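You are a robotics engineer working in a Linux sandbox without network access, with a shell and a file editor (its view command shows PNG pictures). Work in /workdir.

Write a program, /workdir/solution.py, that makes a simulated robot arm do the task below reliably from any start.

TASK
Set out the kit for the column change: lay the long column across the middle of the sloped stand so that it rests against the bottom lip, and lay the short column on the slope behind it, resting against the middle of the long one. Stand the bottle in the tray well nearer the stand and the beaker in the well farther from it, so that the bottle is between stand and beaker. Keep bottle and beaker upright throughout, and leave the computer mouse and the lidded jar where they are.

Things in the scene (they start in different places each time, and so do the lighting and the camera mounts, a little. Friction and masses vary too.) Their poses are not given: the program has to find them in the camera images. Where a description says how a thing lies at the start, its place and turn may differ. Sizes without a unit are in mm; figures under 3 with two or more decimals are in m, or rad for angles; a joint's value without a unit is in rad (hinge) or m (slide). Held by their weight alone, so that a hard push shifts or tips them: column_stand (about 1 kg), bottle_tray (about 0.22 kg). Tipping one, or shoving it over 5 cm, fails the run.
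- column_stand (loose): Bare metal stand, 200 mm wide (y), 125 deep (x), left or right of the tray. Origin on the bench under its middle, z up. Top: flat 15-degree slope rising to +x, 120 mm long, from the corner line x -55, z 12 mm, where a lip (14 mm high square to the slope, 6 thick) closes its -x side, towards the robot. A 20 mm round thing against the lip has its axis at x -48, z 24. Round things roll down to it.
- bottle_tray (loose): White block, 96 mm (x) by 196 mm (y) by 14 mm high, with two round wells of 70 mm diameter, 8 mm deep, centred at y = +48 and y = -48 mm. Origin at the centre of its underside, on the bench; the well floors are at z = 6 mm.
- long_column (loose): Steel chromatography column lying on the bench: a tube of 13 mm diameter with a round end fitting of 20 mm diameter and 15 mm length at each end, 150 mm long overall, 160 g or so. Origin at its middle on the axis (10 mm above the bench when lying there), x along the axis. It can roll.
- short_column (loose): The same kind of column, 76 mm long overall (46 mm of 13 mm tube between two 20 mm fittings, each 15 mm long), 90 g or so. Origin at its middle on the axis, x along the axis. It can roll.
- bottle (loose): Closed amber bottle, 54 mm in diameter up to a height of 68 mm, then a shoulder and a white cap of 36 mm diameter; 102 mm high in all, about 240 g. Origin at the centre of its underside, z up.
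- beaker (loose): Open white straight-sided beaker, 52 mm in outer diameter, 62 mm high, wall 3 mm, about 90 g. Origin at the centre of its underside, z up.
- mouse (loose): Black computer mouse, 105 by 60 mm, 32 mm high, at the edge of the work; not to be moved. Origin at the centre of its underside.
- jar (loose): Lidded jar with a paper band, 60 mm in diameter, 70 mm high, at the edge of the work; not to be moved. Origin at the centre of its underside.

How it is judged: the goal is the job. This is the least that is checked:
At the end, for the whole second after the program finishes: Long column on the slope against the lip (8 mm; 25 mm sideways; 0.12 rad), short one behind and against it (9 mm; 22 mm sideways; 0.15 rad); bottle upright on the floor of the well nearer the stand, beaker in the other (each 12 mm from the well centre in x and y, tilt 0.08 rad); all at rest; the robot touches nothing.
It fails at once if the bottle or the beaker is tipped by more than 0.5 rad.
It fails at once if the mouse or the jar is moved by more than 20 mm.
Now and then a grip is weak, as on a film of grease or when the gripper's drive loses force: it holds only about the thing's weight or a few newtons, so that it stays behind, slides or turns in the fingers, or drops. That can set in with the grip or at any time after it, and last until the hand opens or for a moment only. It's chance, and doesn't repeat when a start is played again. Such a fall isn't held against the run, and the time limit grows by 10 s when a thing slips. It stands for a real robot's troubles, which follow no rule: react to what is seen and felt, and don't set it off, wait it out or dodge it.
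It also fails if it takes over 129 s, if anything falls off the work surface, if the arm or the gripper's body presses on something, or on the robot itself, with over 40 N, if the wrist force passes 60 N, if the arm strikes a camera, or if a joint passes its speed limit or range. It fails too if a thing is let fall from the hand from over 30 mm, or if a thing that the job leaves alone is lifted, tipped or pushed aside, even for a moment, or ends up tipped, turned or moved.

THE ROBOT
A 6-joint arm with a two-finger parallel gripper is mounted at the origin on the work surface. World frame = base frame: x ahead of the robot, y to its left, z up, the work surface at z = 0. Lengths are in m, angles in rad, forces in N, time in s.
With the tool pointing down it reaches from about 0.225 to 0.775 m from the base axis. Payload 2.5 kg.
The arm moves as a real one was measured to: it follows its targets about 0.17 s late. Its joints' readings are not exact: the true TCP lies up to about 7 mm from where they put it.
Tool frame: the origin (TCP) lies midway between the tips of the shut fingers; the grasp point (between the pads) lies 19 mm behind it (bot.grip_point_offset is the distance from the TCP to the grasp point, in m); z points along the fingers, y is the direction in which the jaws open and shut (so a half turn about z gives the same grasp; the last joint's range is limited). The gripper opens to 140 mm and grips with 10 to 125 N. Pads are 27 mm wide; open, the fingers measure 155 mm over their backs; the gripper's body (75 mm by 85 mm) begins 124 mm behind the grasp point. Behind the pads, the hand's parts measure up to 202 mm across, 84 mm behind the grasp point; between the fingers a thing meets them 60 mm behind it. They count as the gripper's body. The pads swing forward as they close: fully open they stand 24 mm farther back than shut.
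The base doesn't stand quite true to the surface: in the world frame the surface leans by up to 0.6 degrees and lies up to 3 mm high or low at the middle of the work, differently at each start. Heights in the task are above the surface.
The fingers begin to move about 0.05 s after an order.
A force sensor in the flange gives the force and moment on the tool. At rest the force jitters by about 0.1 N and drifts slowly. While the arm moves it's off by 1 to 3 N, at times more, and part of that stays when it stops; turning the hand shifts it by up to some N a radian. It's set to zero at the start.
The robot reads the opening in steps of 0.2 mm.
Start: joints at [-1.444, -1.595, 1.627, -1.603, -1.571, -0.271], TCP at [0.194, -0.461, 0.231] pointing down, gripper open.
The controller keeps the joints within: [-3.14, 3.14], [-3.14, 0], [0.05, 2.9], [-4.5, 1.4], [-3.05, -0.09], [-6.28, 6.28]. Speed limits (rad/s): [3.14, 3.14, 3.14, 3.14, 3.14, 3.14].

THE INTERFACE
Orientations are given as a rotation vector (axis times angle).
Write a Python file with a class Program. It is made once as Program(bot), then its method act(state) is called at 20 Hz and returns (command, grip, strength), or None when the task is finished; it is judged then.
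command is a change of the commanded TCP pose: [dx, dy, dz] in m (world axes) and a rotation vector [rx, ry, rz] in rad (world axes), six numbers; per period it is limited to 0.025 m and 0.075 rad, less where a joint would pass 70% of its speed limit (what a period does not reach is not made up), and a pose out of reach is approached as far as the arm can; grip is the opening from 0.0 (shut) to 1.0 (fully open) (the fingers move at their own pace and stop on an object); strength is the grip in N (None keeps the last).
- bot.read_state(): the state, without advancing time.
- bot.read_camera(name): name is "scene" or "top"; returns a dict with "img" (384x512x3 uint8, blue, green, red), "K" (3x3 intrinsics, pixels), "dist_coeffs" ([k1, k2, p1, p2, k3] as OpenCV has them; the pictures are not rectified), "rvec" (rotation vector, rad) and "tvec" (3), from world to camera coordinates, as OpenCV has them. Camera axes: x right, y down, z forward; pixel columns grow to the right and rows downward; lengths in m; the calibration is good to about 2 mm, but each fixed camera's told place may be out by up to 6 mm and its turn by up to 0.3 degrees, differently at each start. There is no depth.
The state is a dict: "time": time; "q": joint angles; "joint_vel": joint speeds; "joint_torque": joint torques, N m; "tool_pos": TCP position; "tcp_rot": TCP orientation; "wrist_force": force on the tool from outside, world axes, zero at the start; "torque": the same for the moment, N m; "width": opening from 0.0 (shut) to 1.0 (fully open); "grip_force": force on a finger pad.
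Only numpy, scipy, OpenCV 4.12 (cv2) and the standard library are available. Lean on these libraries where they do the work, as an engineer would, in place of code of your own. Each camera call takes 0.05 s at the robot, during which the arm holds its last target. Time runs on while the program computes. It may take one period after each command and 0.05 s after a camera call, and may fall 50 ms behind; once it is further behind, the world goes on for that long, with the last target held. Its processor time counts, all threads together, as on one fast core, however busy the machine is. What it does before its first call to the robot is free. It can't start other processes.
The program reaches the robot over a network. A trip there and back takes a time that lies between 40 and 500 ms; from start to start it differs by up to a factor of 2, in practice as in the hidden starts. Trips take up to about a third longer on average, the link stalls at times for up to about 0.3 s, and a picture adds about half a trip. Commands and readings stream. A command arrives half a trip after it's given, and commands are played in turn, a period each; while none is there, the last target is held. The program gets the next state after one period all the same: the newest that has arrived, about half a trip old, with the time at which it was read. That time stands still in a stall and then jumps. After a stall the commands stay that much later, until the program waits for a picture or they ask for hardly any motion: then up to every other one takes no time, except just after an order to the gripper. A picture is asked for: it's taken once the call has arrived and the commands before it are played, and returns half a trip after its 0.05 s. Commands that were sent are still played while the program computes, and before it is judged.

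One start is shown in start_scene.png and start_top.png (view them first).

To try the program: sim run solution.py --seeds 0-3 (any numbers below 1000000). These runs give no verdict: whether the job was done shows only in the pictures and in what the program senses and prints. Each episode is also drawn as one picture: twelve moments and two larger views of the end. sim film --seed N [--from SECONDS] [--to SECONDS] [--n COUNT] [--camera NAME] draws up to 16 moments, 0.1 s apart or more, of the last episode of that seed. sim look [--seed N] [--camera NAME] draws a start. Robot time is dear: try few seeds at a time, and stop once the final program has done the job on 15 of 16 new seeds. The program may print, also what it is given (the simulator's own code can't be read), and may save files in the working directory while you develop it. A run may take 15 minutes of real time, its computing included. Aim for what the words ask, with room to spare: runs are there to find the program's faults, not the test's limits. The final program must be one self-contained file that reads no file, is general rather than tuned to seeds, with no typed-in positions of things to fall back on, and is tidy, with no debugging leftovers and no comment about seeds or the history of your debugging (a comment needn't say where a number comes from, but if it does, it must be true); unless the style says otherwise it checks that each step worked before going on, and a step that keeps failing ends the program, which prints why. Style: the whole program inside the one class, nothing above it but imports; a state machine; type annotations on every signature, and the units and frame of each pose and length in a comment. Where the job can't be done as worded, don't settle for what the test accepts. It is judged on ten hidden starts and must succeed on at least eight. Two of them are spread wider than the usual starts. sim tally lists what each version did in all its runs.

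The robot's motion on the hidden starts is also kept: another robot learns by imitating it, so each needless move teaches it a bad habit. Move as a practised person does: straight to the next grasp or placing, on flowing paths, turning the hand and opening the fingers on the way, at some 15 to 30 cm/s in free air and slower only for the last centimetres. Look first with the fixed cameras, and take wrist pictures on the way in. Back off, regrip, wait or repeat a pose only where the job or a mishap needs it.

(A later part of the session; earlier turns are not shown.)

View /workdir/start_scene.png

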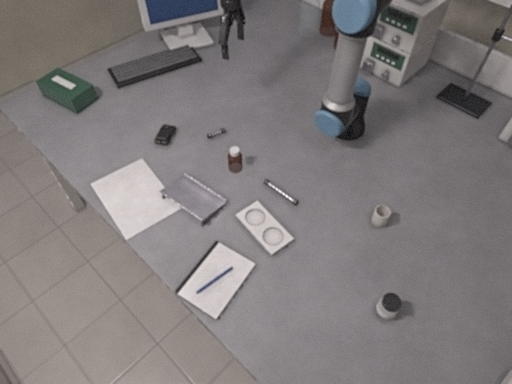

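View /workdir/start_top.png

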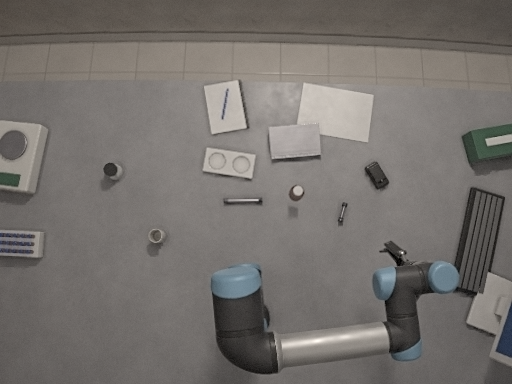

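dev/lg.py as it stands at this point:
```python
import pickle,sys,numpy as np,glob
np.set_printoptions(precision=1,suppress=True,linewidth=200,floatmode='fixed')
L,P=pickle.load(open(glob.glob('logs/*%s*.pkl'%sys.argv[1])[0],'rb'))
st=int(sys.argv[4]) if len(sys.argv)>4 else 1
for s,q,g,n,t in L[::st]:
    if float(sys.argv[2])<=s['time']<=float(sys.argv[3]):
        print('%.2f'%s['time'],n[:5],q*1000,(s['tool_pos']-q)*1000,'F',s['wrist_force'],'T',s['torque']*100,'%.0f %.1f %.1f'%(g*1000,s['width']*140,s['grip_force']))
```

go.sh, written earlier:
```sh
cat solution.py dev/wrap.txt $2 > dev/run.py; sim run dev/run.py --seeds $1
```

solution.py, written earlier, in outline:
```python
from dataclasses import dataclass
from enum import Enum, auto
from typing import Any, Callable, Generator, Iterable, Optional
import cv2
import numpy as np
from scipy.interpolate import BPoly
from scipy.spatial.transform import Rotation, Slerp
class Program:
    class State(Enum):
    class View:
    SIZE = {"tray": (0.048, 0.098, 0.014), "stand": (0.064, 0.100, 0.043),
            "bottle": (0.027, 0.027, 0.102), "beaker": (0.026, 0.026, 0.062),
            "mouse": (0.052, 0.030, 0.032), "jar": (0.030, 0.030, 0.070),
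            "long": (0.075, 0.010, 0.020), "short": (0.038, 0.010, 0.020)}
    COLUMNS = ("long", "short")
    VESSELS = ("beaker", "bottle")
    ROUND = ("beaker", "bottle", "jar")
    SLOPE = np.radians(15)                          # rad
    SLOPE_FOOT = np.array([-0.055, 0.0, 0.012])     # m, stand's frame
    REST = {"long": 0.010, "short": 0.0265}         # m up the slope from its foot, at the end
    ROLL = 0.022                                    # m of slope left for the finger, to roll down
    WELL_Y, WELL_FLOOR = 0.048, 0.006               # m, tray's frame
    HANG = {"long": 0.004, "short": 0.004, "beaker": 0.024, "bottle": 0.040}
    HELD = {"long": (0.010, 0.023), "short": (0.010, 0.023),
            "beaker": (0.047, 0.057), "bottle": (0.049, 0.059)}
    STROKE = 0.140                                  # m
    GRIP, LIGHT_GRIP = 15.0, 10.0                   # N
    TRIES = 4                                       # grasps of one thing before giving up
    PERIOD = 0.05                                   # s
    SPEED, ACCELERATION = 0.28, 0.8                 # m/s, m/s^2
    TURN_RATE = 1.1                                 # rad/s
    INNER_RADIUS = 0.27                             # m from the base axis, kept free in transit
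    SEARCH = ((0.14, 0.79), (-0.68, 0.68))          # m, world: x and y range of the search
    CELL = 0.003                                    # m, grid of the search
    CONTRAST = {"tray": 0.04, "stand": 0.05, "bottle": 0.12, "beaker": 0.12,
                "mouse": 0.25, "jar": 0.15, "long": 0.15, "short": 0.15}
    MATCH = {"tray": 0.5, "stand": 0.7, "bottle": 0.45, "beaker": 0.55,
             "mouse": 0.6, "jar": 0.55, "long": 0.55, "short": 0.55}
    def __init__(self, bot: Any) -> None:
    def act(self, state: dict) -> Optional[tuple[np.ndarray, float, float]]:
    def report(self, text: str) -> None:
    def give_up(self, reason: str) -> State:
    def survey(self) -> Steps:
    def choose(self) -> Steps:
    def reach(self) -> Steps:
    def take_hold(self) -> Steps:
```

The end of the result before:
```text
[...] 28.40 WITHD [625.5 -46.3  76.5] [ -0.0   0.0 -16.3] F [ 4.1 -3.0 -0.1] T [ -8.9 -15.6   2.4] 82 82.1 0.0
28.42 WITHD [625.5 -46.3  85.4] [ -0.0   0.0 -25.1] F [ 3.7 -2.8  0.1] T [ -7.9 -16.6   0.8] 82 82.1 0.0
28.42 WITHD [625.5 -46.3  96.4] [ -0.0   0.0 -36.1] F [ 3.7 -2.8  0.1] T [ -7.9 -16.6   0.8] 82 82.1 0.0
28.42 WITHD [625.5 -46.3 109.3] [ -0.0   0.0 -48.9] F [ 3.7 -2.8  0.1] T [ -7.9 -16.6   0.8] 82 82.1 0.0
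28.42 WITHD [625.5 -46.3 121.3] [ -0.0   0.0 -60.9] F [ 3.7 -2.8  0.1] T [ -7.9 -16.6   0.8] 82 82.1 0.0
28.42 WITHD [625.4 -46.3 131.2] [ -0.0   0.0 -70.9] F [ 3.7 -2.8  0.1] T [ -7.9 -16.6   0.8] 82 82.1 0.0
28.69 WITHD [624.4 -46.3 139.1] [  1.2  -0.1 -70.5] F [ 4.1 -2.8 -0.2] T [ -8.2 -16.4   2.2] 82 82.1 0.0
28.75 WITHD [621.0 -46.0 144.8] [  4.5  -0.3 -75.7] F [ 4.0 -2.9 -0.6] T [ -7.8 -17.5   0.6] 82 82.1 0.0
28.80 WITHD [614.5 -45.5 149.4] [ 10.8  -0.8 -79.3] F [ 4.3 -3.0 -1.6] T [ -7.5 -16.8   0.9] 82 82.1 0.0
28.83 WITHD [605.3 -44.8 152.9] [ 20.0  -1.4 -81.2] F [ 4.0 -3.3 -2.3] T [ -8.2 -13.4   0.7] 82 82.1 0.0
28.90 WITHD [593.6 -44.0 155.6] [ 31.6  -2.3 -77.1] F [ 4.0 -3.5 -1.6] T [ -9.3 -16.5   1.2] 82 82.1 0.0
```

```bash
cd /workdir; python3 dev/lg.py 008679 26.5 32.6 2 | cut -c1-140; bash dev/go.sh 2-5
```

```text
26.54 REACH [ 439.5 -292.7  128.8] [22.7 60.8  4.7] F [-4.4 -0.4 -0.4] T [-2.0  1.0 -3.4] 100 100.0 0.0
26.64 REACH [ 438.1 -296.7  121.8] [15.2 40.1 11.1] F [-3.8 -0.8  0.6] T [-10.4   5.3  -3.9] 100 100.0 0.0
26.74 REACH [ 438.1 -296.7  107.1] [ 7.8 20.1 24.1] F [-4.4 -1.6  0.6] T [-15.1   6.8  -3.4] 100 100.0 0.0
26.80 REACH [ 438.1 -296.7   86.7] [ 4.6 11.7 42.7] F [-4.7 -1.9  0.9] T [-17.6   7.1  -4.0] 100 100.0 0.0
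26.94 REACH [ 438.1 -296.7   70.4] [ 1.1  2.2 48.6] F [-4.3 -0.4  0.3] T [-7.3  2.4 -2.7] 100 100.0 0.0
27.04 REACH [ 438.1 -296.7   58.3] [ 0.2  0.8 52.7] F [-3.9 -0.2  1.2] T [-2.2  3.9 -2.7] 100 100.0 0.0
27.14 REACH [ 438.1 -296.7   49.4] [ 0.4 -0.1 51.8] F [-3.9 -0.6  1.1] T [-1.5 -0.2 -3.4] 100 100.0 0.0
27.24 REACH [ 438.1 -296.7   44.9] [ 0.2 -0.2 40.9] F [-3.9  0.2  0.7] T [-0.2  1.1 -2.7] 100 100.0 0.0
27.33 REACH [ 438.1 -296.7   43.7] [ 0.1 -0.1 28.5] F [-3.6 -0.5 -0.1] T [ 1.5  0.2 -2.5] 100 100.0 0.0
27.88 GRASP [ 438.1 -296.7   43.7] [-0.0  0.0  0.1] F [-3.9 -0.3  0.0] T [-1.8  0.7 -3.1] 0 100.0 0.0
27.98 GRASP [ 438.1 -296.7   43.7] [-0.0  0.0  0.0] F [-3.8 -0.2  0.2] T [-2.1  0.5 -3.2] 0 95.9 0.0
28.07 GRASP [ 438.1 -296.7   43.7] [-0.0  0.0  0.0] F [-3.7 -0.3  0.3] T [-1.2  0.6 -4.4] 0 73.5 0.0
28.16 GRASP [ 438.1 -296.7   43.7] [ 0.0 -0.1  0.1] F [-3.9 -0.1  6.5] T [-7.0  3.0 -3.8] 0 53.2 14.4
28.27 CARRY [ 438.1 -296.7   47.8] [ 0.1 -0.2 -3.9] F [-3.6 -0.3  2.8] T [ 0.8  2.4 -2.7] 0 53.2 15.5
28.35 CARRY [ 438.1 -296.7   59.8] [  0.1  -0.1 -15.8] F [-3.4 -0.2  2.3] T [-5.6 -3.2 -2.6] 0 53.2 15.5
28.48 CARRY [ 438.1 -296.7   79.8] [ -0.2   0.2 -34.5] F [-3.3 -0.5 -2.2] T [ 0.1  0.5 -2.1] 0 53.0 15.3
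28.57 CARRY [ 438.1 -296.7  103.6] [ -0.3   0.3 -54.6] F [-3.7 -0.7 -3.6] T [ 0.5 -0.2 -3.2] 0 53.0 15.3
28.67 CARRY [ 438.5 -295.7  120.0] [ -0.8  -0.7 -61.8] F [-3.9 -0.7 -4.3] T [ 0.8  0.4 -3.3] 0 53.0 15.3
28.77 CARRY [ 442.7 -286.1  129.2] [ -4.7 -10.5 -52.2] F [-3.5 -0.7 -2.7] T [ 0.3 -0.1 -2.6] 0 53.0 15.3
28.88 CARRY [ 451.1 -266.7  134.6] [-12.8 -30.1 -35.5] F [-3.5 -1.3 -1.2] T [-5.4  1.1 -2.8] 0 53.0 15.3
28.97 CARRY [ 462.1 -241.5  137.9] [-22.9 -53.5 -25.0] F [-4.3 -1.9 -1.7] T [-18.6   7.4  -2.7] 0 53.0 15.3
29.07 CARRY [ 473.2 -215.9  139.8] [-30.1 -69.8 -14.7] F [-4.4 -2.3 -1.9] T [-22.4   9.8  -2.3] 0 53.0 15.3
29.18 CARRY [ 484.4 -190.3  141.1] [-33.7 -78.4  -9.0] F [-5.1 -1.7 -1.8] T [-15.9   6.0  -3.1] 0 53.0 15.3
29.27 CARRY [ 495.5 -164.6  141.9] [-35.0 -81.5  -5.7] F [-4.6 -0.9 -2.2] T [-5.9  2.1 -2.9] 0 53.0 15.3
29.38 CARRY [ 506.7 -138.9  142.4] [-35.4 -82.6  -3.6] F [-4.1  0.4 -2.0] T [-0.9  0.2 -2.9] 0 53.0 15.3
29.47 CARRY [ 517.9 -113.3  142.7] [-36.4 -85.0  -2.5] F [-3.9 -0.1 -2.5] T [ 0.8 -1.0 -4.0] 0 53.0 15.3
29.57 CARRY [529.0 -87.6 142.8] [-35.5 -83.0  -1.5] F [-3.2 -0.7 -2.8] T [ 0.7 -2.0 -2.9] 0 53.0 15.3
29.68 CARRY [540.2 -61.9 142.7] [-35.6 -83.1  -0.7] F [-3.4 -0.4 -3.0] T [ 1.8 -1.4 -3.0] 0 53.0 15.3
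29.77 CARRY [551.4 -36.2 142.4] [-36.5 -85.3  -0.1] F [-4.6 -0.4 -2.5] T [-0.3 -1.8 -3.3] 0 53.0 15.3
29.88 CARRY [562.6 -10.6 141.9] [-34.7 -81.1   0.6] F [-3.6 -0.4 -2.6] T [ 2.0 -1.2 -3.3] 0 53.0 15.3
29.98 CARRY [573.7  15.1 141.1] [-35.6 -83.2   1.4] F [-3.8 -0.2 -2.7] T [ 1.0 -1.2 -2.9] 0 53.0 15.3
30.07 CARRY [584.9  40.7 139.9] [-35.6 -83.2   2.4] F [-3.0 -0.8 -2.0] T [ 1.4 -0.8 -2.6] 0 53.0 15.3
30.18 CARRY [596.0  66.4 138.1] [-35.6 -83.2   3.8] F [-4.4 -0.1 -2.6] T [ 1.7 -1.9 -3.4] 0 53.0 15.3
30.27 CARRY [607.0  91.6 134.9] [-35.4 -82.9   6.2] F [-3.8 -0.8 -2.4] T [ 2.8 -1.1 -3.8] 0 53.0 15.3
30.37 CARRY [615.7 111.5 129.6] [-33.8 -79.2  10.5] F [-3.1 -0.7 -2.2] T [ 2.8 -1.7 -3.4] 0 53.0 15.3
30.48 CARRY [620.1 121.7 120.6] [-26.2 -61.7  17.5] F [-3.0 -0.6 -1.7] T [ 3.5 -1.8 -3.1] 0 53.0 15.3
30.57 CARRY [620.7 123.0 105.2] [-16.1 -38.5  29.9] F [-2.4 -0.3 -2.3] T [13.8 -8.5 -2.4] 0 53.0 15.3
30.68 CARRY [620.7 123.0  90.8] [ -7.7 -18.5  39.1] F [-3.1  0.8 -1.7] T [ 24.3 -11.1  -3.5] 0 53.0 15.3
30.77 CARRY [620.7 123.0  80.1] [-2.7 -6.7 40.8] F [-4.6  0.6 -1.2] T [ 24.2 -10.5  -3.3] 0 53.0 15.3
30.88 CARRY [620.7 123.0  72.3] [-0.8 -2.0 35.4] F [-4.1  0.0 -2.4] T [11.3 -4.6 -3.7] 0 53.0 15.3
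30.97 CARRY [620.7 123.0  69.5] [-0.4 -0.6 25.7] F [-3.3 -0.5 -3.1] T [ 4.1 -2.0 -1.7] 0 53.0 15.3
31.07 SET_D [620.7 123.0  69.5] [-0.3 -0.2 14.3] F [-3.6 -0.1 -2.4] T [ 3.5 -2.8 -3.1] 0 53.0 15.3
31.18 SET_D [620.7 123.0  69.5] [-0.3 -0.0  5.5] F [-3.8 -0.2 -2.8] T [ 2.3 -1.7 -3.3] 0 53.0 15.3
31.28 SET_D [620.7 123.0  68.5] [-0.3 -0.0  2.4] F [-3.8 -0.8 -2.5] T [ 2.3 -1.1 -2.1] 0 53.0 15.3
31.53 SET_D [620.7 123.0  64.6] [-0.2  0.0  4.8] F [-3.9 -0.5 -2.1] T [ 1.4 -1.4 -3.1] 0 53.0 15.3
31.64 SET_D [620.7 123.0  60.6] [-0.1  0.0  8.2] F [-3.7 -0.3 -1.9] T [ 2.6 -0.9 -3.0] 0 53.0 15.3
31.73 SET_D [620.7 123.0  56.6] [-0.1  0.0 10.4] F [-4.3 -0.7 -1.9] T [ 2.4 -0.5 -3.1] 0 53.0 15.3
31.83 SET_D [620.7 123.0  53.6] [-0.2  0.0 10.2] F [-3.9 -0.0 -1.7] T [ 3.7 -0.5 -2.8] 0 53.0 15.3
31.94 SET_D [620.7 123.0  53.5] [-0.2  0.0  6.2] F [-3.9 -0.1 -2.5] T [ 1.9 -1.6 -3.6] 0 53.0 15.3
32.02 SET_D [620.7 123.0  53.0] [-0.2  0.0  3.6] F [-3.8 -0.4 -2.8] T [ 2.5 -1.4 -2.7] 0 53.0 15.3
32.13 RELEA [620.7 123.0  55.5] [ 0.3  0.0 -0.6] F [-2.1 -0.1 -2.1] T [ 18.4 -56.8  -2.7] 83 53.0 15.5
32.23 RELEA [620.7 123.0  55.5] [-0.2 -0.0 -1.9] F [-3.7 -0.7 -1.4] T [  0.8 -10.5  -3.9] 83 54.0 3.6
32.33 WITHD [620.7 123.0  59.5] [-0.1  0.0 -5.1] F [-3.7 -0.4  0.5] T [ 0.2 -0.1 -3.4] 83 77.5 0.0
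32.43 WITHD [620.7 123.0  71.5] [  0.0   0.0 -16.3] F [-4.1 -0.0 -0.0] T [ 1.5 -1.1 -3.5] 83 82.9 0.0
32.53 WITHD [620.7 123.0  91.5] [ -0.1   0.0 -34.8] F [-4.1 -0.4 -0.7] T [ 1.8  0.4 -4.1] 83 82.9 0.0
seed 2: ran (35.01 s, 0.54 s of it while the program computed)
  peaks (forces smoothed over 0.04 s; joint_speed as a share of its limit): {'wrist_N': 32.1, 'joint_speed': 0.27}
  printed:
    KEY -0.040957
      3.9 s  bench at +2.9 mm, expected +0.0 sd 3.2
      7.8 s  long touched down +5.4 mm
     11.9 s  bench at +1.5 mm, expected +2.1 sd 1.3
     16.5 s  short touched down +2.0 mm
     24.0 s  beaker touched down -0.1 mm
     30.6 s  bottle touched down +0.4 mm
seed 3: ran (36.5 s, 0.5 s of it while the program computed)
  peaks (forces smoothed over 0.04 s; joint_speed as a share of its limit): {'wrist_N': 25.56, 'joint_speed': 0.3}
  printed:
    KEY -0.021370
      4.5 s  bench at +2.6 mm, expected +0.0 sd 3.2
      8.1 s  long touched down +2.2 mm
     12.2 s  bench at +0.5 mm, expected +2.2 sd 1.4
     16.8 s  short touched down +2.3 mm
     23.4 s  beaker touched down +5.4 mm
     32.5 s  bottle touched down +2.4 mm
seed 4: ran (29.47 s, 0.53 s of it while the program computed)
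  peaks (forces smoothed over 0.04 s; joint_speed as a share of its limit): {'wrist_N': 23.74, 'joint_speed': 0.4}
  printed:
    KEY -0.022081
      2.9 s  bench at +8.4 mm, expected +0.0 sd 3.5
      7.4 s  long touched down -0.2 mm
      9.9 s  bench at +6.8 mm, expected +5.0 sd 2.0
     13.2 s  short touched down -1.3 mm
     19.6 s  beaker touched down +1.8 mm
     25.5 s  bottle touched down +0.9 mm
seed 5: ran (38.05 s, 0.52 s of it while the program computed)
  peaks (forces smoothed over 0.04 s; joint_speed as a share of its limit): {'wrist_N': 26.63, 'joint_speed': 0.4}
  printed:
    KEY -0.024243
      8.4 s  beaker touched down +5.7 mm
     13.2 s  bench at +0.5 mm, expected +1.6 sd 3.3
     17.1 s  long touched down -1.3 mm
     21.4 s  bench at +6.6 mm, expected +3.4 sd 2.1
     26.4 s  short touched down -0.0 mm
     33.7 s  bottle touched down +1.6 mm
seed 2 drawn, picture: /workdir/pics/film_105_2.png
seed 3 drawn, picture: /workdir/pics/film_105_3.png
seed 4 drawn, picture: /workdir/pics/film_105_4.png
seed 5 drawn, picture: /workdir/pics/film_105_5.png
4 run
```

```bash
cd /workdir; cat > dev/hov.py <<'E'
import pickle,sys,cv2,numpy as np,glob,os
sys.path.insert(0,'.'); from solution import Program
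np.set_printoptions(precision=1,suppress=True,linewidth=200,floatmode='fixed')
class Bot:
    def read_state(s): return s.st
    def read_camera(s,n): return s.shot
def load(pic):
    b=Bot(); b.st=pic['sensed']; b.shot=pic['shot']; p=Program(b); p.camera_shift=pic['shift']; p.poses={k:v.copy() for k,v in pic['poses'].items()}; p.bench_mean,p.bench_cov=pic['bench']; p.thing=pic['thing']; p.position=pic['pos']; p.placed=pic['placed']
    from scipy.spatial.transform import Rotation
    p.rotation=Rotation.from_rotvec(pic['rot'])
    return p,p.look(pic['name'])
def crop(p,v,c,n=100,out=380):
    h=v.projection@np.r_[c,1]; u=h[:2]/h[2]
    im=cv2.resize(cv2.getRectSubPix(np.exp(v.grey)-12,(n,n),tuple(u)),(out,out),interpolation=cv2.INTER_CUBIC)
    im=cv2.cvtColor(np.clip(im*1.25,0,255).astype(np.uint8),cv2.COLOR_GRAY2BGR)
    def draw(pts,col):
        q=pts@v.projection[:,:3].T+v.projection[:,3]; q=(q[:,:2]/q[:,2:]-u)*out/n+out/2-.5
        for a in q: cv2.circle(im,(int(round(a[0])),int(round(a[1]))),1,col,-1)
    return im,draw
logs=sorted(glob.glob('logs/*.pkl'),key=os.path.getmtime)
if __name__=='__main__':
    ims=[]
    for f in logs:
        L,P=pickle.load(open(f,'rb'))
        for pic in P:
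            if pic['state']=='SET_DOWN':
                p,v=load(pic); pose=p.goal(p.thing)+[0,0,.02,0]; im,draw=crop(p,v,pose[:3]+[0,0,.04]); t=np.linspace(0,6.28,24)
                for z in(0,.062): draw(pose[:3]+np.c_[.026*np.cos(t),.026*np.sin(t),t*0+z],(0,0,255))
                ims.append((p.thing,im))
    ims=[i for _,i in sorted(ims,key=lambda x:x[0])]
    while len(ims)%4: ims.append(ims[0]*0)
    cv2.imwrite('pics/z.png',np.vstack([np.hstack(ims[i:i+4]) for i in range(0,len(ims),4)]))
E
python3 dev/hov.py
```

View /workdir/pics/z.png

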